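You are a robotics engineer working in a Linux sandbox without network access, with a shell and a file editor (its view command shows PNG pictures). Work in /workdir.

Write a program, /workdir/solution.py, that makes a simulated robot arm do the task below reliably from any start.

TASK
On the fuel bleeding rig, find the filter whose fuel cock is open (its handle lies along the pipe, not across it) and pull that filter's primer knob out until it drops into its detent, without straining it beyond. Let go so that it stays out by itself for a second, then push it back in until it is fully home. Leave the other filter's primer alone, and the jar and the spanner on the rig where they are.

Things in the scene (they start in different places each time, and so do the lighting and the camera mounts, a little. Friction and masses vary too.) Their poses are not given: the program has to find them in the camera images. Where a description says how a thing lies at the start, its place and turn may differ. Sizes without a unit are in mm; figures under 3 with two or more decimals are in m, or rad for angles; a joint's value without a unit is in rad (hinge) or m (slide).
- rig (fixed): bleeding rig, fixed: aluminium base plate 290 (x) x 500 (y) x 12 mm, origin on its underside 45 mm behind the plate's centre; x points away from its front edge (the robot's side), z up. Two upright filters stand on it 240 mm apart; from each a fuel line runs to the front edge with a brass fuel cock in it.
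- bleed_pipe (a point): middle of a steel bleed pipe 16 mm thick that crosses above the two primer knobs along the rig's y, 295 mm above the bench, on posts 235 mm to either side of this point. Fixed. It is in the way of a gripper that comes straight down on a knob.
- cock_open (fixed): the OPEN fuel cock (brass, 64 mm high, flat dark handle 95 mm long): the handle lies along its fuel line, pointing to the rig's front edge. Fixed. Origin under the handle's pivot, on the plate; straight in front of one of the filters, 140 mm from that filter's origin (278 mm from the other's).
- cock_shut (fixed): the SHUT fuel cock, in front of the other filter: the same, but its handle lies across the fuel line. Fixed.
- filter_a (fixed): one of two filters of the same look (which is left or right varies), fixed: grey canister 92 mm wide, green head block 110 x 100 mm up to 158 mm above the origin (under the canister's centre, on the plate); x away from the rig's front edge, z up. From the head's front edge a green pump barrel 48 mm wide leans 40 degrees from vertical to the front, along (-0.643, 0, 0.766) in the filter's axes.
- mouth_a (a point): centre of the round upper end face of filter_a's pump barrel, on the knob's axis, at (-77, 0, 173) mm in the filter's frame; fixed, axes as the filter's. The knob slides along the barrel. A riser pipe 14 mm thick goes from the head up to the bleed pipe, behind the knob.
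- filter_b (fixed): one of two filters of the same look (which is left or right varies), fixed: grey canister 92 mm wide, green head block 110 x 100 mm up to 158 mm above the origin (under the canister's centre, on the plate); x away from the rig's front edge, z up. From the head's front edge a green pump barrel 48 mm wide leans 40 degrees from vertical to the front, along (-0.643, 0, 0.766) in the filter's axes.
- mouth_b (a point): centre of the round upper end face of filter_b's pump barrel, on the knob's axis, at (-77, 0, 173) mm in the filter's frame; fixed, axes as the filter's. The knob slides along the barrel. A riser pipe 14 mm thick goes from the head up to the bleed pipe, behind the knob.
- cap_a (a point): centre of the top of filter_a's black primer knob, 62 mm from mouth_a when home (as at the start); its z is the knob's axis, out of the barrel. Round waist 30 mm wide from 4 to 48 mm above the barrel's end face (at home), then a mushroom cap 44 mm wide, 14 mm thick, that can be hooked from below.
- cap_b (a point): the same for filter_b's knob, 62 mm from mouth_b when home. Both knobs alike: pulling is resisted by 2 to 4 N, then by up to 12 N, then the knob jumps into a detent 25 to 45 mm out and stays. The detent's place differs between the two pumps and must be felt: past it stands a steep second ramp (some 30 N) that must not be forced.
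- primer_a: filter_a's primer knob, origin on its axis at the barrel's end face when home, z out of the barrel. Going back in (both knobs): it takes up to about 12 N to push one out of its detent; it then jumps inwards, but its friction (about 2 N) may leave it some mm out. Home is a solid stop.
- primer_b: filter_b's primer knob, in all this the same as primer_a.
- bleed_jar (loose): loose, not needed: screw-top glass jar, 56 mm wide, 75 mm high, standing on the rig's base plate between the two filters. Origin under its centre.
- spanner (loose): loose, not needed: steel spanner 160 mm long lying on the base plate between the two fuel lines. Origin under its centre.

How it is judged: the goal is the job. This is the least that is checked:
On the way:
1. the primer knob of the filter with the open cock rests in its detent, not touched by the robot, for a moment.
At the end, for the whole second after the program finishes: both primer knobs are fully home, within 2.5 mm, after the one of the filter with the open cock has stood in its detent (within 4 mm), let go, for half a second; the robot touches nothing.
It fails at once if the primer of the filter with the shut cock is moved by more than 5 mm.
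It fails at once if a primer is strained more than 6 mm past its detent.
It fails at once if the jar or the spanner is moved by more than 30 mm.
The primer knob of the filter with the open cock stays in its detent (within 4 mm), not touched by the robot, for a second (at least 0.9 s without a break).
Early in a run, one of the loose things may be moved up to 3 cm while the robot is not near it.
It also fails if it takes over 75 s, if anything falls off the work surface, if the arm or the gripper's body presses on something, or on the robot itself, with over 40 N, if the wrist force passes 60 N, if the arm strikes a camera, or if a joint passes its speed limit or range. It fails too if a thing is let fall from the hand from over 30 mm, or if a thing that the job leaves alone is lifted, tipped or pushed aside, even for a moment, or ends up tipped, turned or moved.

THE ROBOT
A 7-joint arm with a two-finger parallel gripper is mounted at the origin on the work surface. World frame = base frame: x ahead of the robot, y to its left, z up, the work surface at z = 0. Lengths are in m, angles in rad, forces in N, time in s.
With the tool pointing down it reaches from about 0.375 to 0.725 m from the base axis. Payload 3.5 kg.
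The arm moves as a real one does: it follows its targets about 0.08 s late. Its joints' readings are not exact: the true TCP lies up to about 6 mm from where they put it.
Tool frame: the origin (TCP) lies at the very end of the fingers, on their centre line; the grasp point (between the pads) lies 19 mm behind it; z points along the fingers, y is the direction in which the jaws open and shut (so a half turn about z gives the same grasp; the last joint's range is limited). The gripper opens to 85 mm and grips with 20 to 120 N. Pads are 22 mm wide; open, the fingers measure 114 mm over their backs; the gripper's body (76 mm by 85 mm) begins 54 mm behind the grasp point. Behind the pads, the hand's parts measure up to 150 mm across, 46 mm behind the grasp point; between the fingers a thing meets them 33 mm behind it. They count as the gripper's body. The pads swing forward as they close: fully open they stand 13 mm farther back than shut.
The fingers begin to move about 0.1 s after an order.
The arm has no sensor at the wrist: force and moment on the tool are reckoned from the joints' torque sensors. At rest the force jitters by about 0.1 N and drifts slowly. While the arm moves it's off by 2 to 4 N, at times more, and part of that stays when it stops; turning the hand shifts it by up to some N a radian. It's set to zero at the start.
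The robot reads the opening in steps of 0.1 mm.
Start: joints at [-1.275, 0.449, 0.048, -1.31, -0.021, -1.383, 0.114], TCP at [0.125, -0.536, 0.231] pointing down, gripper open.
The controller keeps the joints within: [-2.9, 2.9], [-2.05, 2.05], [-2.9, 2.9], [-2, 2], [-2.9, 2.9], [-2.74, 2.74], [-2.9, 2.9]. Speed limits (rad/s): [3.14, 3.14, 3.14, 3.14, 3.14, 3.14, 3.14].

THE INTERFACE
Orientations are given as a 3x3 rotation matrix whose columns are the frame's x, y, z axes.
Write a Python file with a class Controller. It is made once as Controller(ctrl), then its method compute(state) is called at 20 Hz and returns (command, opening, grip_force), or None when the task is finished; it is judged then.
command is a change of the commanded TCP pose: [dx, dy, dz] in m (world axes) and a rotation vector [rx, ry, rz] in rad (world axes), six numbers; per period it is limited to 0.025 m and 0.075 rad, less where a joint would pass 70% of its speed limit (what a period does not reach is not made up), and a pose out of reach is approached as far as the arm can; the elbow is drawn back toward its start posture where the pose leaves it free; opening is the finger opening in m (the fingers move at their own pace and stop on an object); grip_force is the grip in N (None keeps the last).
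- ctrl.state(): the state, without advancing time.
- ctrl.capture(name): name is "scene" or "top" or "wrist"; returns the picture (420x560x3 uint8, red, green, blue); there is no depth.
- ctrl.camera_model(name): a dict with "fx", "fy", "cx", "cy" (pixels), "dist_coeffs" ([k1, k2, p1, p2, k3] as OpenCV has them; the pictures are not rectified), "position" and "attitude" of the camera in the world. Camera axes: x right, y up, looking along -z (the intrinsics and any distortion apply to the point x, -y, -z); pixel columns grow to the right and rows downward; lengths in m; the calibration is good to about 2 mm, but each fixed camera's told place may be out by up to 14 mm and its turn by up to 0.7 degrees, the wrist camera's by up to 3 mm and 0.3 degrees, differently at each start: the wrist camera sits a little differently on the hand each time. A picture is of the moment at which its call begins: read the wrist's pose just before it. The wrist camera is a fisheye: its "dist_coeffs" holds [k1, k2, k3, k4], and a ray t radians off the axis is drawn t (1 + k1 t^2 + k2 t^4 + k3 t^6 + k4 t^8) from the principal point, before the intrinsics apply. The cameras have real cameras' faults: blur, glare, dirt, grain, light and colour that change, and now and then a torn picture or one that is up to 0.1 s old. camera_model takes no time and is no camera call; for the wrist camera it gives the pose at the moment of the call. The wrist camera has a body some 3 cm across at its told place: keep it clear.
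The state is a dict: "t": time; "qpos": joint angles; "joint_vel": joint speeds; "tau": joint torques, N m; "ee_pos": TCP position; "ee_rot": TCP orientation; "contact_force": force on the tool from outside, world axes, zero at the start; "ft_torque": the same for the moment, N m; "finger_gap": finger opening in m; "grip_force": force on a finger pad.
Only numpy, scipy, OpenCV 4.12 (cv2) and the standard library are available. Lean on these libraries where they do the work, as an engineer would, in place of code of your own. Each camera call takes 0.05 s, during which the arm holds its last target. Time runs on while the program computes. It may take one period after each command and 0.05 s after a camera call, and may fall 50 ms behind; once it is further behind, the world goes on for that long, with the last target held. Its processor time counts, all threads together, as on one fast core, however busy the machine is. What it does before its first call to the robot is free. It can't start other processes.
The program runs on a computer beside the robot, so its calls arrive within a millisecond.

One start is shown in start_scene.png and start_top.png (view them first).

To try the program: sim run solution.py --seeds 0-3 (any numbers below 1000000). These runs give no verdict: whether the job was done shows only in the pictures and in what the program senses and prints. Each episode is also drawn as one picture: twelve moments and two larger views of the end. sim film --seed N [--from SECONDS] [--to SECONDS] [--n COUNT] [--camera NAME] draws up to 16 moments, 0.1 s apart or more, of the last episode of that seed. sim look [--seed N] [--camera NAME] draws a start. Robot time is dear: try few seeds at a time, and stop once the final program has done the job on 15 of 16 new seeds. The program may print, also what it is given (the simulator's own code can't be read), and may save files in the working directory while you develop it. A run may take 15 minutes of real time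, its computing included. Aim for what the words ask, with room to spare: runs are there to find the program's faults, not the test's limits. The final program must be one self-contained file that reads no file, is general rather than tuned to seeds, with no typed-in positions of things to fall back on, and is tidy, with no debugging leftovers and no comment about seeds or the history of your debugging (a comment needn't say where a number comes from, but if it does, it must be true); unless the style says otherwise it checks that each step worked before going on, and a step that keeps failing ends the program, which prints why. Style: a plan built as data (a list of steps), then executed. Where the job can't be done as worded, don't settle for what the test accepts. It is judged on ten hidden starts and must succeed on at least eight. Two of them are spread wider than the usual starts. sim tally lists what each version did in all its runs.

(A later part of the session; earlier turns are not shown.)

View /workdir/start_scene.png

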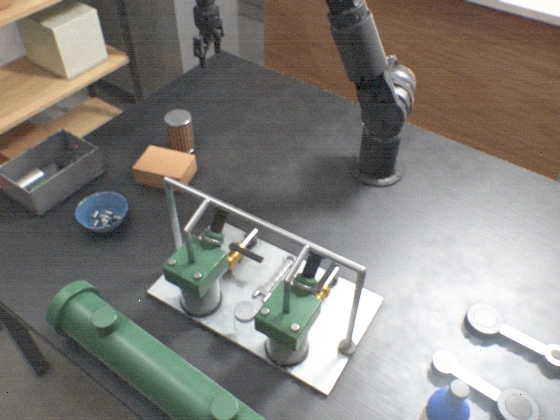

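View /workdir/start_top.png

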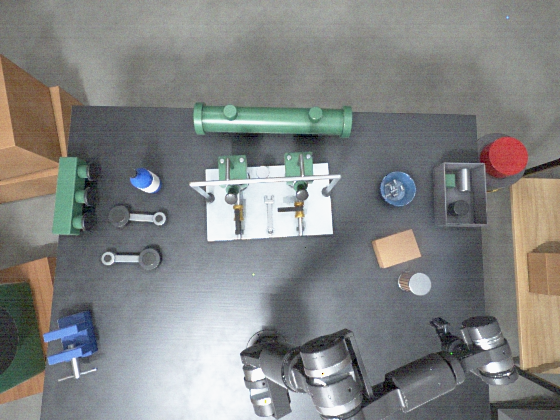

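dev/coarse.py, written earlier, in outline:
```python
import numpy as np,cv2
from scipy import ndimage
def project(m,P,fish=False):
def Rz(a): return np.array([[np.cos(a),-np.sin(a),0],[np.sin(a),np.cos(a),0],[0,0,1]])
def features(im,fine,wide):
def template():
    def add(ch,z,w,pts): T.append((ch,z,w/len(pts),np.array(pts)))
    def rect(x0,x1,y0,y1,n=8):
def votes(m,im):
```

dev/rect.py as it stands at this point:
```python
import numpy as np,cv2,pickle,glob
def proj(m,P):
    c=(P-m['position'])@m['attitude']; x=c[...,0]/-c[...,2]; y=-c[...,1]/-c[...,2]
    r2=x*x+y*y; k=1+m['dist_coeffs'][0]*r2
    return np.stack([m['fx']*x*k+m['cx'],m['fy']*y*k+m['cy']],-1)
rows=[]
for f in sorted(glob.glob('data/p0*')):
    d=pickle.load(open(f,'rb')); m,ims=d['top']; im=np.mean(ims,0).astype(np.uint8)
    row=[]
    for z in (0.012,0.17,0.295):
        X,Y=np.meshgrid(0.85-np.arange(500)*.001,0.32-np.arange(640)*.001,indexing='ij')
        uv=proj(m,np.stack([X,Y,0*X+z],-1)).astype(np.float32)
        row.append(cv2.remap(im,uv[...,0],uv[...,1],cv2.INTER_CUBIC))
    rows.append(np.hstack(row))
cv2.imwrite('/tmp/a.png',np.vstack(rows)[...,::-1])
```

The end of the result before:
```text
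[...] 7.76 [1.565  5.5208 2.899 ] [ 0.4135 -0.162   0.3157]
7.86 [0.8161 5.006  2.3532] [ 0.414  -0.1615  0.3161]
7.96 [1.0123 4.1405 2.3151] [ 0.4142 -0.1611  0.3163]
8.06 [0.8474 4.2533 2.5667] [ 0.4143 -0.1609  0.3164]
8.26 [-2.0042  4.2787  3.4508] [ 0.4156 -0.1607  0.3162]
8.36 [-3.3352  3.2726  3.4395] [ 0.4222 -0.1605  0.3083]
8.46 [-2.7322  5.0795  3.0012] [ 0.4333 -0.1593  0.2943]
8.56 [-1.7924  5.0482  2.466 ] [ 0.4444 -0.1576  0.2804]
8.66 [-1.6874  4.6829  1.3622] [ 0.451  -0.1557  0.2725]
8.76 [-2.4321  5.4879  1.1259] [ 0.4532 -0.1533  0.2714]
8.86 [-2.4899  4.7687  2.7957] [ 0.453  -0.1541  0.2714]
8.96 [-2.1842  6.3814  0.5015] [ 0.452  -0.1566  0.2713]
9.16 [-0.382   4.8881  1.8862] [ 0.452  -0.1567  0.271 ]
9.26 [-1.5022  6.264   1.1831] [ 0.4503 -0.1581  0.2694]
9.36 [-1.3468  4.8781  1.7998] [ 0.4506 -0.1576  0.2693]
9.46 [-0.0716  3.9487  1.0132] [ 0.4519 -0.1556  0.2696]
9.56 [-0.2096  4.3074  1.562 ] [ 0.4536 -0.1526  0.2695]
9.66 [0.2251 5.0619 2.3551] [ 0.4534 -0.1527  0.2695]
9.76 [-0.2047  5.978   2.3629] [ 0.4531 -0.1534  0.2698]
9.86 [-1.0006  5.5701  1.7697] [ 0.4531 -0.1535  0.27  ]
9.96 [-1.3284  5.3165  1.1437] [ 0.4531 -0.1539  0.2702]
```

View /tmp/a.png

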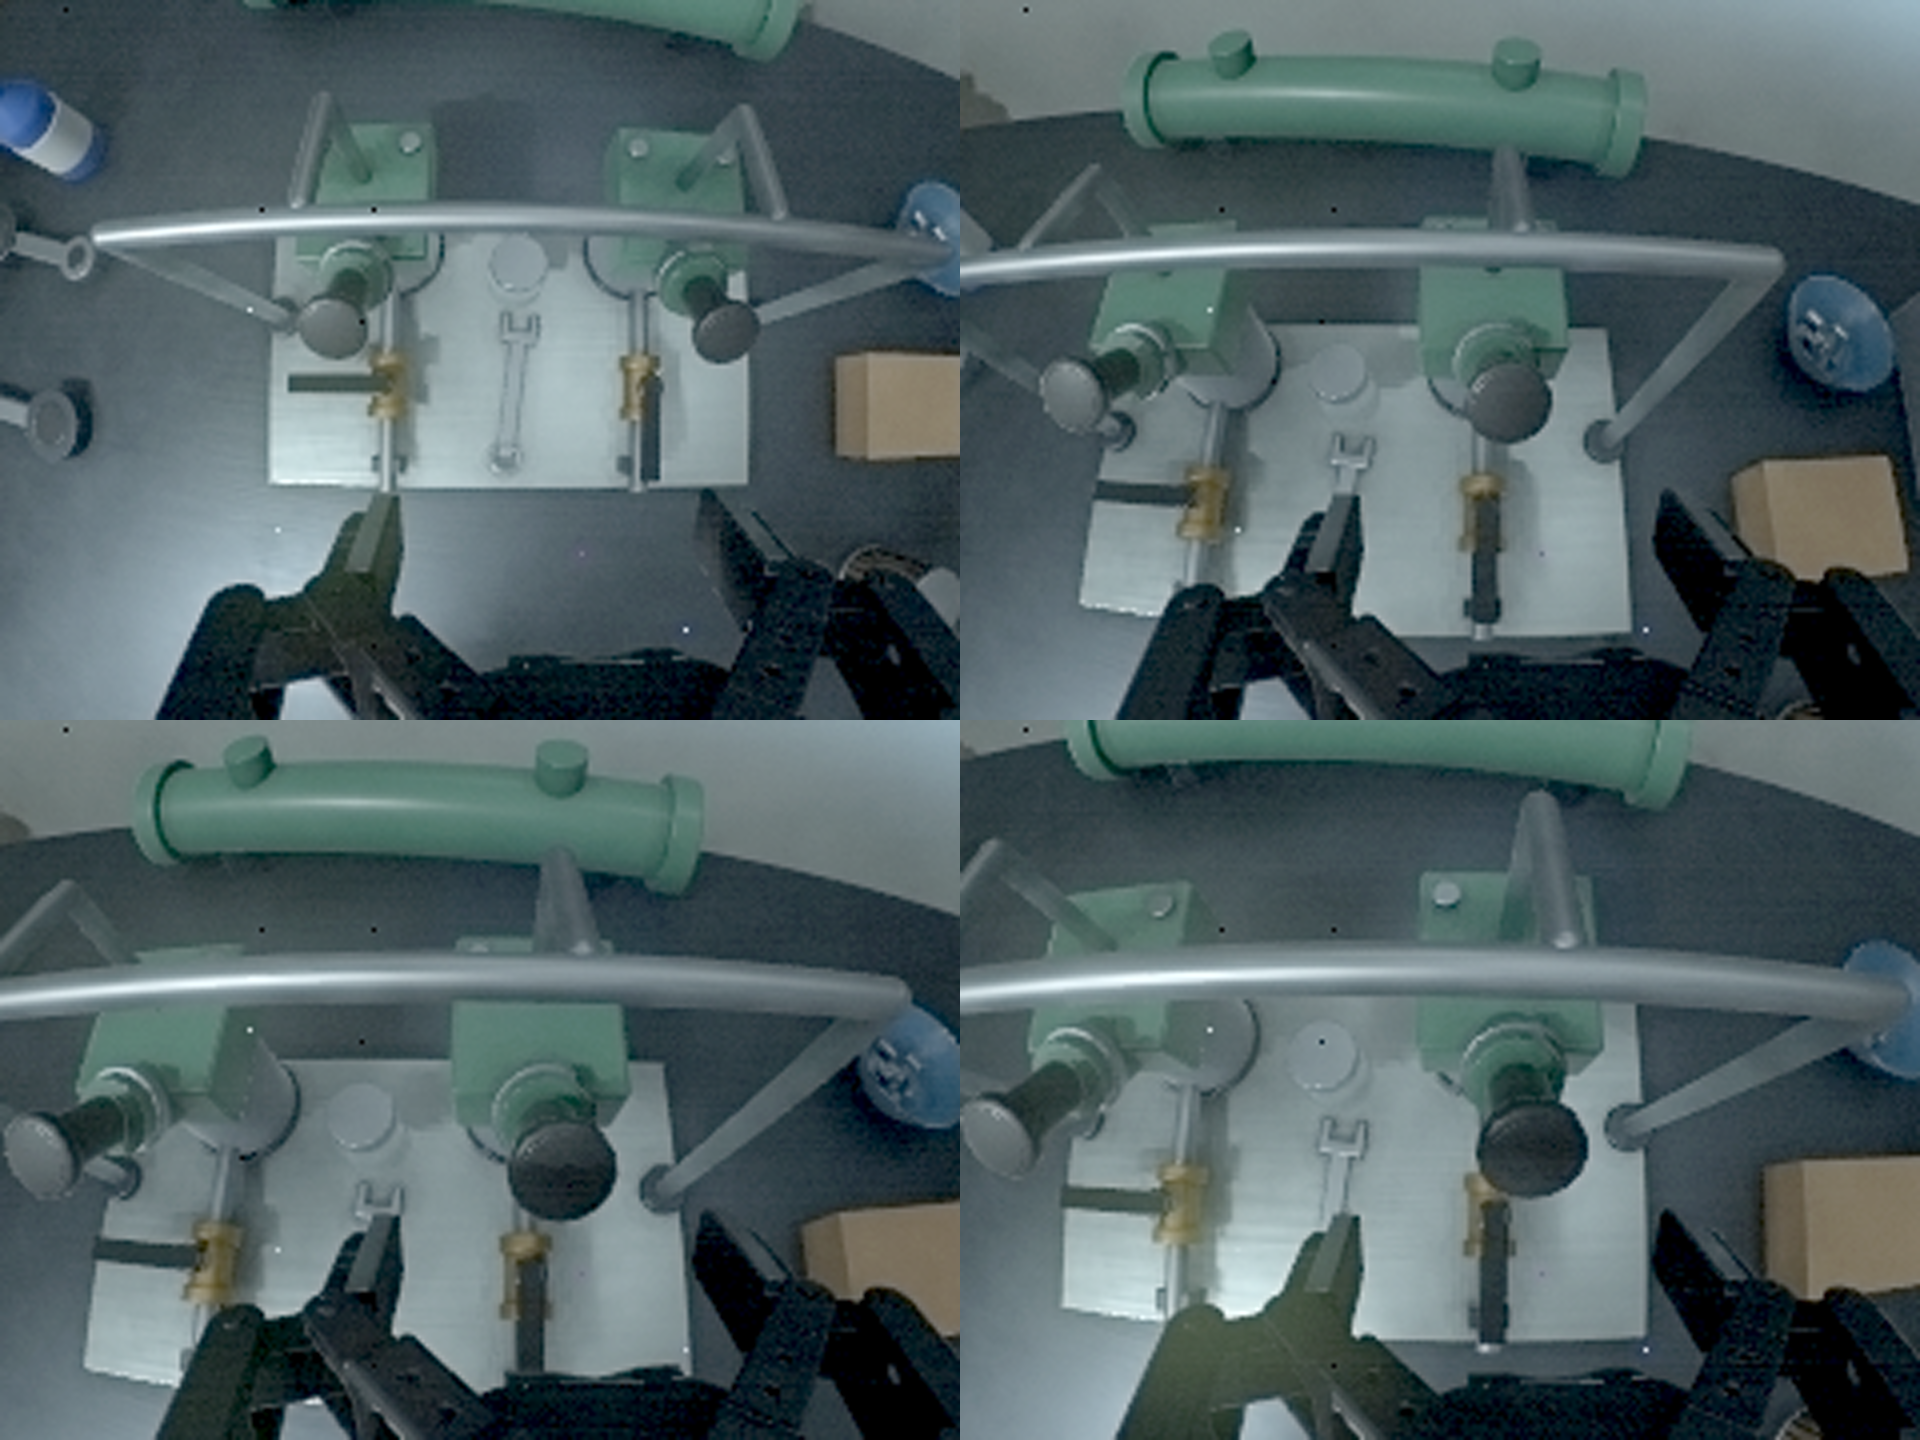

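```bash
cd /workdir; cat > dev/calib.py <<'E'
import sys; sys.path.insert(0,'dev')
from coarse import *
import pickle,glob
from scipy.spatial.transform import Rotation as Rot
from scipy.optimize import least_squares
log,shots,rig=pickle.load(open(sorted(glob.glob('data/p1*'))[0],'rb'))
AX=np.array([-.643,0,.766]);UP=np.array([.766,0,.643]);Y=np.array([0,1.,0])
# hand-picked points in the 4x crops
def px(u,v,k): 
    return np.array([(u-960*(k%2)+.5)/4-.5+160,(v-720*(k//2)+.5)/4-.5+110])
def pts(g):
    fx,pxx,hx,hy,cx=g
    return dict(FL=[-.19,.25,.012],FR=[-.19,-.25,.012],BR=[.1,-.25,.012],capL=[fx-.117,.12,.2325]-.003*AX,capR=[fx-.117,-.12,.2325]-.003*AX,
      pL=[pxx,.235,.295],pR=[pxx,-.235,.295],fR=[pxx,-.235,.016],hRL=[hx,-.12+hy,.17],hRR=[hx,-.12-hy,.17],hLR=[hx,.12-hy,.17],tip=[fx-.14,.12+cx,.076])
obs=[(0,0,dict(FL=(268,484),FR=(749,486),capL=(332,327),capR=(727,332),pL=(98,238),hRL=(620,128),hLR=(434,124),tip=(289,383))),
(2,1,dict(FL=(1080,605),FR=(1632,634),BR=(1607,328),capL=(1071,395),capR=(1511,402),pR=(1770,264),fR=(1602,442),tip=(1095,490))),
(3,2,dict(FL=(84,1368),BR=(665,1064),capL=(38,1155),capR=(564,1170),pR=(893,998),fR=(660,1188),tip=(94,1248))),
(4,3,dict(FL=(1062,1308),FR=(1646,1338),capL=(1000,1135),capR=(1533,1152),hRL=(1421,874),hRR=(1590,878),hLR=(1189,881),fR=(1626,1127),tip=(1061,1196)))]
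def res(x):
    R=Rot.from_rotvec(x[3:6]).as_matrix();P=pts(x[6:]);r=[]
    for s,k,o in obs:
        for n,uv in o.items(): r+=list(project(shots[s][1],R@np.array(P[n])+x[:3])-px(*uv,k))
    return np.array(r)
np.set_printoptions(precision=4,suppress=True)
o=least_squares(res,[rig[0],rig[1],0,0,0,rig[2],.055,-.018,.105,.05,.09],loss='soft_l1');print(o.x,o.fun.round(1))
E
python3 dev/calib.py
```

```text
[ 0.5287 -0.0355  0.0028  0.0008 -0.0058  0.1182  0.0525 -0.0194  0.1028
  0.0492  0.0831] [ 0.1 -0.1 -0.  -0.1  0.   0.3  0.5  0.3  1.5 -0.3 -0.4  0.1 -0.8 -0.1
  0.2 -0.3 -0.6  0.1  0.  -0.2 -0.3  0.1  0.2 -0.1 -0.5 -0.2 -0.3  0.2
  0.6 -0.2  0.1 -0.5 -0.4  0.4 -0.6 -0.7  0.1  0.2 -0.2 -0.  -0.4  0.2
  0.8  0.3 -0.2 -0.5 -0.2  0.3  0.3  0.1 -0.8  0.6  0.2 -0.1  0.2 -0.4
  0.4  0.1  0.2  0.3  0.7  0.1  0.1 -0.3]
```

```bash
cd /workdir; cat > dev/vision.py <<'E'
"""Work the primer of the filter whose fuel cock is open.

The fixed cameras give the rig's rough pose and the wrist camera refines it by
fitting the rig's edges. The hand takes the knob's cap by the rim, from the
front and under the bleed pipe, and feels for the detent while pulling slowly.
"""
from collections import namedtuple

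import cv2
import numpy as np
from scipy import ndimage
from scipy.spatial.transform import Rotation

# The rig in its own frame (m). A side is +1 (left, +y) or -1 (right).
SIDES = (1, -1)
PLATE_FRONT, PLATE_BACK, PLATE_HALF, PLATE_TOP = -0.190, 0.100, 0.250, 0.012
FILTER_X, FILTER_Y = 0.050, 0.120       # FILTER_X is measured in wrist pictures
HEAD_TOP = PLATE_TOP + 0.158
PIPE_X, PIPE_Z, POST_Y = -0.020, 0.295, 0.235   # PIPE_X likewise
COCK_X, HANDLE_Z = FILTER_X - 0.140, PLATE_TOP + 0.062
CAP_RADIUS, CAP_THICKNESS, KNOB_LENGTH = 0.022, 0.014, 0.062
KNOB_LEAN = np.radians(40)
EX, EY, EZ = np.eye(3)
KNOB_AXIS = np.array([-np.sin(KNOB_LEAN), 0.0, np.cos(KNOB_LEAN)])
KNOB_UP = np.cross(EY, KNOB_AXIS)

GREY, GREEN, BRASS = range(3)           # picture channels

View = namedtuple("View", "camera channels hand")


class Pose(namedtuple("Pose", "rot pos")):
    """A frame in the world."""

    def to_world(self, points):
        return points @ self.rot.T + self.pos

    def to_local(self, points):
        return (points - self.pos) @ self.rot


def turn(vector):
    return Rotation.from_rotvec(vector).as_matrix()


def unit(vectors):
    return vectors / (np.linalg.norm(vectors, axis=-1, keepdims=True) + 1e-12)


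def cap_top(side, out=0.0):
    """Centre of a cap's top in the rig's frame, with the knob `out` from home."""
    mouth = np.array([FILTER_X - 0.077, side * FILTER_Y, PLATE_TOP + 0.173])
    return mouth + (KNOB_LENGTH + out) * KNOB_AXIS


# ---------------------------------------------------------------- pictures

def project(camera, points):
    """Pixels of world points, for the fisheye or a pinhole camera."""
    local = ((points - camera["position"]) @ camera["attitude"]) * [1, -1, -1]
    x, y, z = np.moveaxis(local, -1, 0)
    k = camera["dist_coeffs"]
    if len(k) == 4:
        r = np.hypot(x, y) + 1e-12
        t = np.arctan2(r, z)
        scale = t * np.polyval([k[3], k[2], k[1], k[0], 1], t * t) / r
    else:
        scale = np.polyval([k[4], k[1], k[0], 1], (x * x + y * y) / z ** 2) / z
    return np.stack([camera["fx"] * x * scale + camera["cx"],
                     camera["fy"] * y * scale + camera["cy"]], -1)


def sample(image, pixels):
    """Image values at a two-dimensional array of pixels."""
    return cv2.remap(image, pixels.astype(np.float32), None, cv2.INTER_LINEAR,
                     borderMode=cv2.BORDER_REPLICATE)


def blur(image, sigma):
    return cv2.GaussianBlur(image, (0, 0), sigma)


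def make_view(camera, pictures, hand):
    """Merge three pictures by their median, which drops a torn one, and even the exposure."""
    a, b, c = pictures
    image = np.maximum(np.minimum(a, b), np.minimum(np.maximum(a, b), c)).astype(np.float32)
    rows, cols = image.shape[:2]
    middle = image[rows // 4:3 * rows // 4:2, cols // 4:3 * cols // 4:2]
    red, green, blue = cv2.split(image * np.float32(230 / max(np.percentile(middle, 97), 30)))
    return View(camera, [(red + green + blue) / 3, green - (red + blue) / 2, red - blue], hand)


# ------------------------------------------------------ rough rig search

def rig_template():
    """Rows of (channel, height, weight, points): where the rig stands out, and how."""
    def outline(margin):
        front, back, half = PLATE_FRONT - margin, PLATE_BACK + margin, PLATE_HALF + margin
        return ([(x, s * half) for x in np.linspace(front, back, 8) for s in SIDES]
                + [(front, y) for y in np.linspace(-half, half, 16)])

    def at_filters(xs, ys):
        return [(x, s * FILTER_Y + y) for s in SIDES for x in xs for y in ys]

    head_xs = FILTER_X + np.array([-0.03, 0.0, 0.03])
    cap = cap_top(1, -CAP_THICKNESS)
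    return [(GREY, PLATE_TOP, 1.5, outline(-0.012)),
            (GREY, PLATE_TOP, -1.5, outline(0.012)),
            (GREEN, HEAD_TOP, 1.5, at_filters(head_xs, [-0.035, -0.02, 0.02, 0.035])),
            (GREEN, HEAD_TOP, -1.0, at_filters(head_xs, [-0.075, 0.075])),
            (GREY, PIPE_Z, 0.5, [(PIPE_X, y) for y in np.linspace(-POST_Y, POST_Y, 16)]),
            (GREY, cap[2], -0.5, at_filters([cap[0]], [0.0])),
            (BRASS, 0.045, 0.5, at_filters([COCK_X - 0.02, COCK_X + 0.02], [0.0]))]


class RigGrid:
    """A grid of rig poses (yaw, x, y) on which views are scored against the template."""
    CELL = 0.005
    PAD = 70    # cells; more than the template's radius

    def __init__(self, x_range, y_range, yaw_range):
        self.xs = np.arange(*x_range, self.CELL)
        self.ys = np.arange(*y_range, self.CELL)
        self.yaws = np.arange(*yaw_range, np.radians(2))

    def score(self, view):
        nx, ny = len(self.xs), len(self.ys)
        centre = np.array([self.xs.mean(), self.ys.mean(), 0.1])
        pixels_per_m = view.camera["fx"] / np.linalg.norm(view.camera["position"] - centre)
        contrast = []
        for channel, floor in zip(view.channels, (6.0, 3.0, 8.0)):
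            band = blur(channel, 0.005 * pixels_per_m) - blur(channel, 0.03 * pixels_per_m)
            contrast.append(np.tanh(band / np.sqrt(blur(band * band, 0.045 * pixels_per_m) + floor ** 2)))
        x, y = np.meshgrid(self.xs[0] + self.CELL * np.arange(-self.PAD, nx + self.PAD),
                           self.ys[0] + self.CELL * np.arange(-self.PAD, ny + self.PAD), indexing="ij")
        scores = np.zeros((len(self.yaws), nx, ny), np.float32)
        for channel, height, weight, points in rig_template():
            level = project(view.camera, np.stack([x, y, np.full_like(x, height)], -1))
            plan = sample(contrast[channel], level) * np.float32(weight / len(points))
            for layer, yaw in zip(scores, self.yaws):
                cells = np.rint(np.array(points) @ turn(yaw * EZ)[:2, :2].T / self.CELL)
                for i, j in cells.astype(int) + self.PAD:
                    layer += plan[i:i + nx, j:j + ny]
        return scores

    def peak(self, scores):
        k, i, j = np.unravel_index(scores.argmax(), scores.shape)
        return np.array([self.xs[i], self.ys[j], self.yaws[k]]), float(scores[k, i, j])


def level_pose(x, y, yaw):
    return Pose(turn(yaw * EZ), np.array([x, y, 0.0]))


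def search_bench(views):
    """Rough rig pose and match score from the fixed cameras, allowing for their misalignment."""
    grid = RigGrid((0.25, 0.90), (-0.50, 0.50), np.radians((-80, 81)))
    scores = [grid.score(view) for view in views]
    slack = (3, 9, 9)
    joint = sum(ndimage.maximum_filter(s, slack) for s in scores)
    near = ndimage.maximum_filter(joint == joint.max(), slack)
    places, peaks = zip(*(grid.peak(np.where(near, s, -1)) for s in scores))
    return level_pose(*np.average(places, axis=0, weights=np.maximum(peaks, 0.1) ** 2)), max(peaks)


def search_near(view, rig):
    """The best template match close to a rough rig pose."""
    x, y, yaw = *rig.pos[:2], np.arctan2(rig.rot[1, 0], rig.rot[0, 0])
    grid = RigGrid((x - 0.05, x + 0.051), (y - 0.05, y + 0.051), (yaw - 0.14, yaw + 0.15))
    return level_pose(*grid.peak(grid.score(view))[0])


# ------------------------------------------------------------ edge fitting

# Outline points in the rig's frame, the directions out of the part, the channel
# that shows the edge, and its sign: +1 if the value rises outwards, 0 if unknown.
Edges = namedtuple("Edges", "points outward channel sign")


def edges(points, outward, channel, sign):
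    count = len(points)
    return Edges(points, np.broadcast_to(outward, (count, 3)), np.full(count, channel), np.full(count, sign))


def rod_edges(eye, start, end, radius, count):
    centres = np.linspace(start, end, count)
    across = unit(np.cross(np.subtract(end, start), centres - eye))
    return [edges(centres + s * radius * across, s * across, GREY, 0) for s in SIDES]


def cap_edges(eye, side, out, count=40):
    """The cap's outline: the top of its rim on the far side, the bottom on the near side."""
    angles = np.linspace(0, 2 * np.pi, count, endpoint=False)[:, None]
    radial = np.cos(angles) * KNOB_UP + np.sin(angles) * EY
    middle = cap_top(side, out - CAP_THICKNESS / 2)
    rim = middle + CAP_RADIUS * radial
    sight = unit(eye - rim)
    facing = np.sum(radial * sight, axis=1, keepdims=True)
    outward = unit(radial - facing / (sight @ KNOB_AXIS)[:, None] * KNOB_AXIS)
    points = rim - CAP_ROUND * radial + CAP_ROUND * outward - (CAP_THICKNESS / 2 - CAP_ROUND) * np.tanh(facing / 0.1) * KNOB_AXIS
    return edges(points, outward, GREY, 1)

CAP_ROUND = 0.003

def rig_edges(eye, caps):
    """The rig's outline as seen from `eye`, with the caps of the given sides at home."""
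    def line(start, end, count, outward, channel):
        return edges(np.linspace(start, end, count), outward, channel, -1)

    front_z = PLATE_TOP if eye[0] > PLATE_FRONT else 0.0
    parts = [line((PLATE_FRONT, -0.24, front_z), (PLATE_FRONT, 0.24, front_z), 40, -EX, GREY),
             line((PLATE_BACK, -0.24, PLATE_TOP), (PLATE_BACK, 0.24, PLATE_TOP), 30, EX, GREY)]
    parts += rod_edges(eye, (PIPE_X, -0.22, PIPE_Z), (PIPE_X, 0.22, PIPE_Z), 0.008, 30)
    for s in SIDES:
        parts.append(line((-0.18, s * PLATE_HALF, PLATE_TOP), (0.09, s * PLATE_HALF, PLATE_TOP), 26, s * EY, GREY))
        parts += rod_edges(eye, (PIPE_X, s * POST_Y, 0.05), (PIPE_X, s * POST_Y, 0.27), 0.008, 10)
        back, y = FILTER_X + 0.055, s * FILTER_Y
        parts.append(line((back, y - 0.04, HEAD_TOP), (back, y + 0.04, HEAD_TOP), 8, EX, GREEN))
        for flank in SIDES:
            edge_y = y + flank * 0.05
            if flank * (eye[1] - edge_y) < 0:
                parts.append(line((back - 0.1, edge_y, HEAD_TOP), (back - 0.01, edge_y, HEAD_TOP), 10, flank * EY, GREEN))
    parts += [cap_edges(eye, s, 0.0) for s in caps]
    return Edges(*(np.concatenate(column) for column in zip(*parts)))


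def in_sight(view, rig, points):
    """Which rig points are hidden neither by the rig's larger parts nor by the hand."""
    def in_box(p, centre, half):
        return np.all(np.abs(p - centre) < half, axis=-1)

    eye = rig.to_local(view.camera["position"])
    span = eye - points
    steps = np.linspace(0, 1, 48)[:, None, None]
    rays = points + 0.012 * unit(span) + steps * (span - 0.05 * unit(span))
    folded = rays.copy()
    folded[..., 1] = np.abs(folded[..., 1])
    x, y, z = np.moveaxis(folded, -1, 0)
    from_cap = folded - cap_top(1)
    depth = from_cap @ KNOB_AXIS
    hidden = (in_box(folded, (FILTER_X, FILTER_Y, 0.085), (0.056, 0.051, 0.085))
              | (np.hypot(x - PIPE_X, z - PIPE_Z) < 0.011) & (y < POST_Y + 0.01)
              | (np.sum(from_cap ** 2, -1) - depth ** 2 < 0.025 ** 2) & (-0.11 < depth) & (depth < -0.002))
    in_hand = view.hand.to_local(rig.to_world(rays))
    in_hand[..., 1] = np.abs(in_hand[..., 1])
    hidden |= (in_box(in_hand, (0, 0.052, -0.04), (0.015, 0.014, 0.031))
               | in_box(in_hand, (0, 0, -0.11), (0.024, 0.078, 0.062)))
    return ~hidden.any(axis=0)


def edge_profiles(view, rig, outline, offsets):
    """Pixels, image normals, and the edge strength at the given offsets along each normal."""
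    pixels = project(view.camera, rig.to_world(outline.points))
    sight = outline.points - rig.to_local(view.camera["position"])
    along = unit(np.cross(outline.outward, sight)) * 1e-4
    ...
E
echo
```

```bash
cd /workdir; python3 - <<'E'
s=open('dev/vision.py').read()
s=s[:s.index('def edge_profiles')]
s=s.replace('''# Outline points in the rig's frame, the directions out of the part, the channel
# that shows the edge, and its sign: +1 if the value rises outwards, 0 if unknown.
Edges = namedtuple("Edges", "points outward channel sign")


def edges(points, outward, channel, sign):
    count = len(points)
    return Edges(points, np.broadcast_to(outward, (count, 3)), np.full(count, channel), np.full(count, sign))
''','''# Outline points in the rig's frame, the directions along the edge and out of the part,
# the channel that shows the edge, and its sign: +1 if the value rises outwards, 0 if unknown.
Edges = namedtuple("Edges", "points along outward channel sign")


def edges(points, along, outward, channel, sign):
    return Edges(points, np.broadcast_to(along, points.shape), np.broadcast_to(outward, points.shape),
                 np.full(len(points), channel), np.full(len(points), sign))
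''')
s=s.replace('''    across = unit(np.cross(np.subtract(end, start), centres - eye))
    return [edges(centres + s * radius * across, s * across, GREY, 0) for s in SIDES]''','''    along = unit(np.subtract(end, start))
    across = unit(np.cross(along, centres - eye))
    return [edges(centres + s * radius * across, along, s * across, GREY, 0) for s in SIDES]''')
s=s.replace("return edges(points, outward, GREY, 1)","return edges(points, np.cross(KNOB_AXIS, radial), outward, GREY, 1)")
s=s.replace("edges(np.linspace(start, end, count), outward,","edges(np.linspace(start, end, count), unit(np.subtract(end, start)), outward,")
s+='''def edge_strengths(view, rig, outline, offsets):
    """Pixels, outward image normals, and the edge strength at pixel offsets along each normal."""
    def pixels_of(points):
        return project(view.camera, rig.to_world(points))

    pixels = pixels_of(outline.points)
    normals = unit(pixels_of(outline.points + 1e-3 * outline.along) - pixels) @ [[0, 1], [-1, 0]]
    outward = pixels_of(outline.points + 1e-3 * outline.outward) - pixels
    normals *= np.sign(np.sum(normals * outward, axis=1, keepdims=True))
    probes = pixels[:, None] + offsets[:, None] * normals[:, None]
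    reach = 0.75 * normals[:, None]
    slope = np.zeros(probes.shape[:2])
    for channel, gain in ((GREY, 1.0), (GREEN, 2.0)):
        image = blur(view.channels[channel], 0.6)
        rise = sample(image, probes + reach) - sample(image, probes - reach)
        slope += gain * rise * (outline.channel == channel)[:, None]
    sign = outline.sign[:, None]
    return pixels, normals, np.maximum(np.where(sign == 0, np.abs(slope), sign * slope), 0)


def fit_rig(views, rig, caps=SIDES, reaches=(6, 4, 3, 2, 2)):
    """Refine a rig pose on wrist views. Returns it and the share of its outline that was found."""
    outlines = []
    for view in views:
        outline = rig_edges(rig.to_local(view.camera["position"]), caps)
        seen = in_sight(view, rig, outline.points)
        outlines.append(Edges(*(column[seen] for column in outline)))
    for reach in reaches:
        offsets = np.arange(-reach, reach + 0.01, 0.2)
        rows, misses, weights = [], [], []
        for view, outline in zip(views, outlines):
            pixels, normals, strength = edge_strengths(view, rig, outline, offsets)
            is_peak = strength >= ndimage.maximum_filter1d(strength, 5, axis=1)
            is_peak[:, [0, -1]] = False
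            strength *= is_peak
            pick = np.argmax(strength * np.exp(-(offsets / reach) ** 2), axis=1)
            misses.append(offsets[pick])
            weights.append(np.clip((strength[np.arange(len(pick)), pick] - 3) / 15, 0, 1))
            moved = [project(view.camera, nudged(rig, 1e-4 * d).to_world(outline.points)) for d in np.eye(6)]
            rows.append(np.sum((moved - pixels) * normals, axis=2).T / 1e-4)
        jacobian, miss, weight = map(np.concatenate, (rows, misses, weights))
        # The rig stands level on the bench, but for the error in the arm's readings.
        prior = np.diag([1, 1, 150, 300, 300, 1]) ** 2
        level = np.r_[0, 0, -rig.pos[2], np.cross(rig.rot[:, 2], EZ)[:2], 0]
        change = np.zeros(6)
        for _ in range(6):
            robust = weight / (1 + ((miss - jacobian @ change) / (0.25 * reach)) ** 2)
            change = np.linalg.solve(jacobian.T @ (robust[:, None] * jacobian) + prior,
                                     jacobian.T @ (robust * miss) + prior @ level)
        rig = nudged(rig, change)
    return rig, float(np.mean((np.abs(miss - jacobian @ change) < 0.8) & (weight > 0.1)))


def nudged(pose, change):
    return Pose(turn(change[3:]) @ pose.rot, pose.pos + change[:3])


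def knob_out(view, rig, side):
    """How far a knob is seen to be out, and the share of its cap's outline found there."""
    eye = rig.to_local(view.camera["position"])
    outs = np.arange(-0.010, 0.056, 0.001)
    outline = Edges(*(np.concatenate(c) for c in zip(*(cap_edges(eye, side, out) for out in outs))))
    strength = edge_strengths(view, rig, outline, np.zeros(1))[2].reshape(len(outs), -1)
    best = np.argmax(np.sqrt(strength).mean(axis=1))
    return outs[best], float(np.mean(strength[best] > 5))


def handle_evidence(view, rig, side):
    """Darkness of a handle along the side's fuel line, less that of one across it (-1 to 1)."""
    def darkness(direction):
        pivot = np.array([COCK_X, side * FILTER_Y, HANDLE_Z])
        strip = pivot + np.linspace(0.035, 0.075, 9)[:, None] * direction
        flank = 0.022 * np.cross(EZ, direction)
        pixels = project(view.camera, rig.to_world(np.stack([strip, strip + flank, strip - flank])))
        middle, *flanks = sample(view.channels[GREY], pixels) + 5
        return max(float(np.median(1 - middle / np.mean(flanks, axis=0))), 0.0)

    return darkness(-EX) - max(darkness(EY), darkness(-EY))
'''
open('dev/vision.py','w').write(s)
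E
cat > dev/tv.py <<'E'
import sys; sys.path.insert(0,'dev')
from vision import *
import vision,pickle,glob,time
np.set_printoptions(precision=4,suppress=True)
def overlay(v,im,rig,caps=SIDES,box=(120,290,170,400),k=4):
    im=np.clip(im*(230/np.percentile(im[105:315,140:420],97)),0,255)
    o=rig_edges(rig.to_local(v.camera['position']),caps); seen=in_sight(v,rig,o.points)
    I=cv2.resize((255*(im[box[0]:box[1],box[2]:box[3],::-1]/255)**.7).astype(np.uint8),None,fx=k,fy=k,interpolation=cv2.INTER_CUBIC)
    for p,s in zip(project(v.camera,rig.to_world(o.points)),seen):
        cv2.circle(I,(int((p[0]-box[2]+.5)*k),int((p[1]-box[0]+.5)*k)),1,(0,0,255) if s else (255,0,0),-1)
    return I
if __name__=='__main__':
    log,shots,r=pickle.load(open(sorted(glob.glob('data/p1*'))[0],'rb'))
    I=[];V=[]
    for st,cam,ims in shots:
        t=time.time()
        v=make_view(cam,ims+ims[:1],Pose(st['ee_rot'],st['ee_pos']));V.append(v)
        r0=search_near(v,level_pose(*r)); rig,q=fit_rig([v],r0)
        print(r0.pos,rig.pos,Rotation.from_matrix(rig.rot).as_rotvec(),q,rig.to_world(cap_top(-1)),[knob_out(v,rig,s) for s in SIDES],[round(handle_evidence(v,rig,s),2) for s in SIDES],time.time()-t)
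        I.append(overlay(v,ims[0],rig))
    cv2.imwrite('/tmp/a.png',np.vstack([np.hstack([I[0],I[2]]),np.hstack(I[3:])]))
    for fx in (.046,.048,.05,.052,.054):
        vision.FILTER_X=fx
        print(fx,[round(fit_rig(V,rig)[1],3) for vision.PIPE_X in (-.024,-.022,-.02,-.018,-.016)])
E
python3 dev/tv.py
```

View /tmp/a.png

```text
[ 0.525 -0.035  0.   ] [ 0.5297 -0.0349 -0.0007] [-0.0004 -0.001   0.118 ] 0.7396226415094339 [ 0.4772 -0.1619  0.2318] [(np.float64(-8.673617379884035e-18), 0.725), (np.float64(-8.673617379884035e-18), 0.825)] [-0.58, 0.76] 0.0645754337310791
[ 0.53 -0.04  0.  ] [ 0.5296 -0.0352 -0.0002] [0.0003 0.0005 0.1173] 0.7235772357723578 [ 0.4774 -0.1623  0.2323] [(np.float64(-0.004000000000000005), 0.45), (np.float64(-8.673617379884035e-18), 0.8)] [-0.78, 0.8] 0.06504034996032715
[ 0.535 -0.04   0.   ] [ 0.5296 -0.0352  0.0006] [ 0.0001 -0.0005  0.117 ] 0.6846473029045643 [ 0.4771 -0.1622  0.233 ] [(np.float64(0.05299999999999994), 0.275), (np.float64(-0.0010000000000000078), 0.825)] [-0.79, 0.8] 0.06423258781433105
[ 0.535 -0.04   0.   ] [ 0.5293 -0.0353  0.0003] [0.0005 0.0009 0.1166] 0.6824644549763034 [ 0.4771 -0.1624  0.2328] [(np.float64(0.04399999999999995), 0.175), (np.float64(-8.673617379884035e-18), 0.775)] [-0.8, 0.83] 0.06736421585083008
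[ 0.53 -0.04  0.  ] [ 0.5294 -0.0349  0.0002] [0.001  0.0001 0.1171] 0.7168949771689498 [ 0.4771 -0.1621  0.2326] [(np.float64(0.003999999999999988), 0.325), (np.float64(-0.0010000000000000078), 0.825)] [-0.73, 0.81] 0.06510400772094727
0.046 [0.691, 0.62, 0.564, 0.481, 0.554]
0.048 [0.692, 0.697, 0.654, 0.571, 0.574]
0.05 [0.538, 0.701, 0.706, 0.657, 0.556]
0.052 [0.547, 0.615, 0.696, 0.7, 0.657]
0.054 [0.506, 0.507, 0.605, 0.669, 0.677]
```

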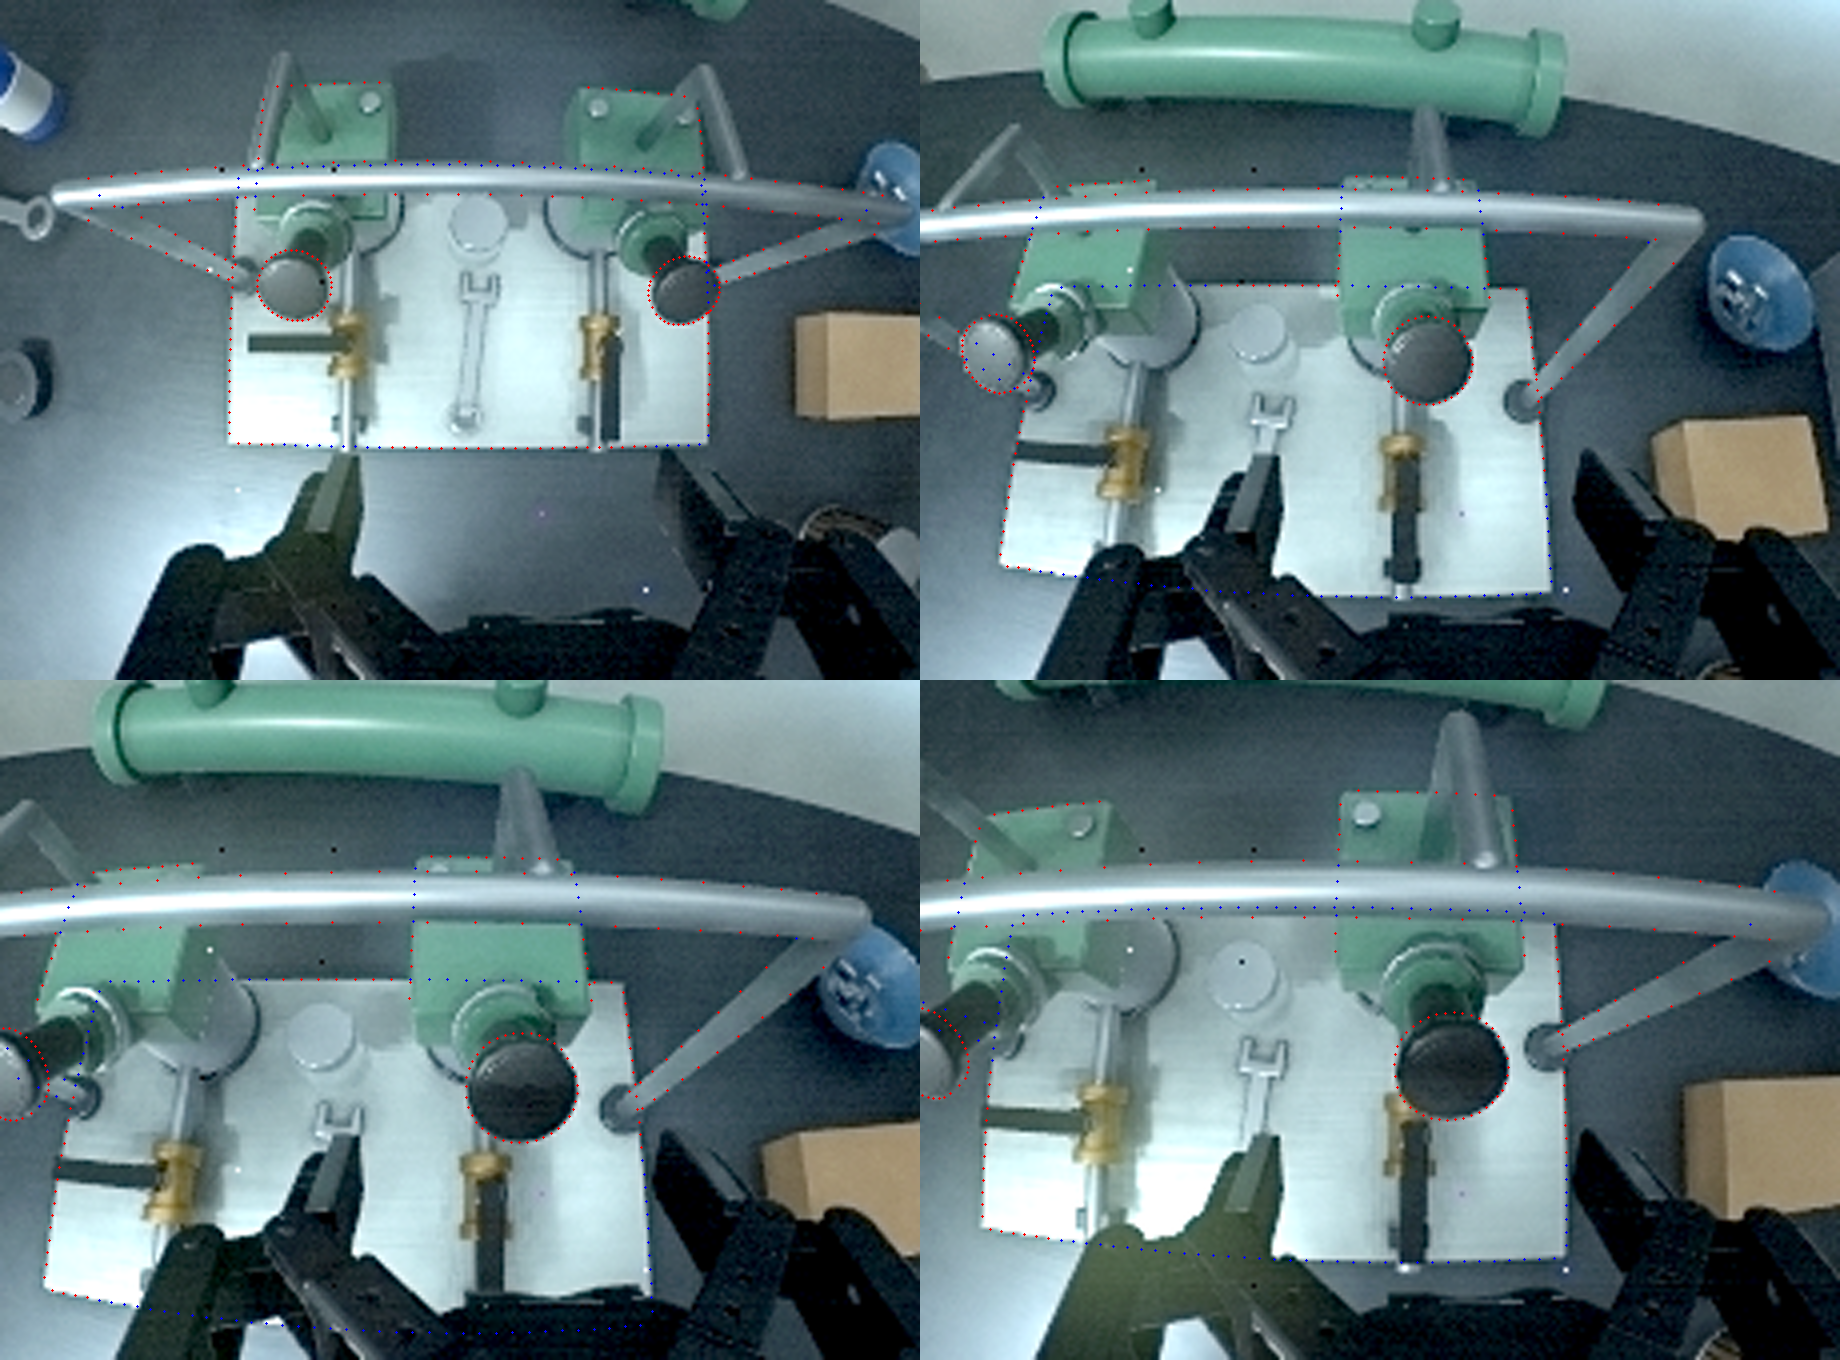

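```bash
cd /workdir; cat > dev/ik.py <<'E'
import sys; sys.path.insert(0,'dev')
from vision import *
sg=(1,1,1,-1,1,-1,1)
off=np.array([[0,0,.2478],[0,.0709,0],[0,0,.4157],[0,-.0679,0],[0,0,.3697],[0,-.0567,0],[0,0,.3207]])
q0=np.array([-1.275, 0.449, 0.048, -1.31, -0.021, -1.383, 0.114])
def fk(q):
    R=np.eye(3);p=np.zeros(3);Z=[];O=[]
    for i in range(7):
        p=p+R@off[i] if i<6 else p
        ax=(EZ if i%2==0 else EY)*sg[i]; Z.append(R@ax);O.append(p)
        R=R@turn(ax*q[i])
    p=p+R@off[6]
    return p,R@np.diag([-1,-1,1]),np.vstack([np.cross(Z,p-np.array(O)).T,np.array(Z).T])
def ik(p,R,q):
    for _ in range(60):
        a,B,J=fk(q); e=np.r_[p-a,Rotation.from_matrix(R@B.T).as_rotvec()]; Ji=np.linalg.pinv(J,1e-3)
        d=Ji@e+(np.eye(7)-Ji@J)@(q0-q)*.3; q=q+d*min(1,.2/(abs(d).max()+1e-9))
    return q
def toolR(yaw,tilt):
    return turn(yaw*EZ)@np.array([[np.cos(tilt),0,np.sin(tilt)],[0,-1,0],[np.sin(tilt),0,-np.cos(tilt)]])
np.set_printoptions(precision=2,suppress=True)
qs=ik(np.array([.452,-.1566,.2713]),toolR(.131,.7),q0);print(qs)
for x,y,yaw in[(.48,0,0),(.48,0,.5),(.48,0,-.5),(.53,0,.4),(.53,0,-.4),(.5,.15,.7),(.55,-.15,-.75),(.58,0,0),(.7,0,0),(.7,.15,-.3),(.7,-.15,.3)]:
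  for side in SIDES:
    rig=level_pose(x,y,yaw);o=[]
    for t in(.4,.55,.7):
        R=toolR(yaw,t);p=rig.to_world(cap_top(side,-.007))+.02*R[:,2]
        q=ik(p,R,qs);o.append((np.linalg.norm(p-.3207*R[:,2]-off[0]),q[3],q[5]))
    print(x,y,yaw,side,np.array(o).ravel(),q)
E
python3 dev/ik.py
```

```text
[-0.7  -0.12  0.19 -2.    0.63 -0.76 -0.99]
0.48 0 0 1 [ 0.41 -2.21 -0.73  0.37 -2.33 -0.53  0.33 -2.44 -0.34] [-0.62 -0.54  1.15 -2.44  0.31 -0.34  0.37]
0.48 0 0 -1 [ 0.41 -2.09 -0.76  0.37 -2.18 -0.6   0.33 -2.24 -0.46] [-0.51 -0.18  0.18 -2.24  0.56 -0.46 -0.76]
0.48 0 0.5 1 [ 0.37 -2.21 -0.81  0.33 -2.29 -0.69  0.29 -2.35 -0.57] [-0.18 -0.35  0.24 -2.35  0.69 -0.57 -0.91]
0.48 0 0.5 -1 [ 0.5  -1.83 -0.93  0.47 -1.88 -0.86  0.44 -1.93 -0.84] [-0.88  0.11  0.39 -1.93  0.75 -0.84 -1.44]
0.48 0 -0.5 1 [ 0.5  -1.94 -0.91  0.47 -2.03 -0.78  0.44 -2.1  -0.67] [-1.2  -0.96  1.57 -2.1   0.58 -0.67  0.69]
0.48 0 -0.5 -1 [ 0.37 -2.3  -0.76  0.33 -2.42 -0.58  0.29 -2.54 -0.4 ] [-0.87 -0.62  0.96 -2.54  0.26 -0.4   0.44]
0.53 0 0.4 1 [ 0.41 -2.14 -0.75  0.37 -2.22 -0.58  0.32 -2.3  -0.42] [-0.2  -0.23  0.38 -2.3   0.54 -0.42 -0.62]
0.53 0 0.4 -1 [ 0.52 -1.79 -0.89  0.48 -1.86 -0.78  0.45 -1.91 -0.72] [-0.86  0.13  0.46 -1.91  0.69 -0.72 -1.25]
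0.53 0 -0.4 1 [ 0.52 -1.87 -0.89  0.48 -1.98 -0.73  0.45 -2.07 -0.58] [-1.28 -0.88  1.63 -2.07  0.57 -0.58  0.59]
0.53 0 -0.4 -1 [ 0.41 -2.18 -0.72  0.37 -2.33 -0.52  0.32 -2.46 -0.3 ] [-0.94 -0.44  0.99 -2.46  0.11 -0.3   0.43]
0.5 0.15 0.7 1 [ 0.4  -2.16 -0.76  0.36 -2.24 -0.6   0.32 -2.31 -0.45] [-0.01 -0.27  0.46 -2.31  0.63 -0.45 -0.71]
0.5 0.15 0.7 -1 [ 0.51 -1.82 -0.88  0.48 -1.89 -0.78  0.45 -1.94 -0.72] [-0.68  0.11  0.57 -1.94  0.69 -0.72 -1.26]
0.55 -0.15 -0.75 1 [ 0.57 -1.7  -1.    0.53 -1.85 -0.92  0.5  -1.9  -0.67] [-1.72 -0.97  1.7  -1.9   0.61 -0.67  0.63]
0.55 -0.15 -0.75 -1 [ 0.44 -2.1  -0.76  0.4  -2.27 -0.57  0.36 -2.4  -0.31] [-1.44 -0.49  1.29 -2.4   0.13 -0.31  0.6 ]
0.58 0 0 1 [ 0.49 -1.99 -0.77  0.45 -2.15 -0.55  0.4  -2.26 -0.28] [-1.08 -0.44  1.54 -2.26  0.25 -0.28  0.38]
0.58 0 0 -1 [ 0.49 -1.9  -0.75  0.45 -2.01 -0.55  0.4  -2.1  -0.36] [-0.62  0.01  0.43 -2.1   0.34 -0.36 -0.46]
0.7 0 0 1 [ 0.59 -1.61 -0.87  0.55 -1.78 -0.64  0.51 -1.93 -0.41] [ 0.06  0.28  0.34 -1.93 -0.9  -0.41  1.1 ]
0.7 0 0 -1 [ 0.59 -1.57 -0.84  0.55 -1.72 -0.6   0.51 -1.86 -0.35] [-0.52  0.26  0.46 -1.86 -0.11 -0.35 -0.03]
0.7 0.15 -0.3 1 [ 0.7  -1.13 -1.18  0.66 -1.27 -1.03  0.63 -1.41 -0.84] [-1.67 -1.15  1.76 -1.41  0.76 -0.84  0.59]
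0.7 0.15 -0.3 -1 [ 0.56 -1.72 -0.88  0.52 -1.89 -0.71  0.48 -1.98 -0.43] [-1.61 -0.7   1.8  -1.98  0.54 -0.43  0.33]
0.7 -0.15 0.3 1 [ 0.56 -1.68 -0.84  0.52 -1.8  -0.63  0.48 -1.9  -0.45] [-0.7   0.19  0.67 -1.9   0.3  -0.45 -0.62]
0.7 -0.15 0.3 -1 [ 0.7  -1.11 -1.13  0.66 -1.26 -0.94  0.63 -1.39 -0.76] [-0.99  0.57  0.74 -1.39  0.12 -0.76 -0.8 ]
```

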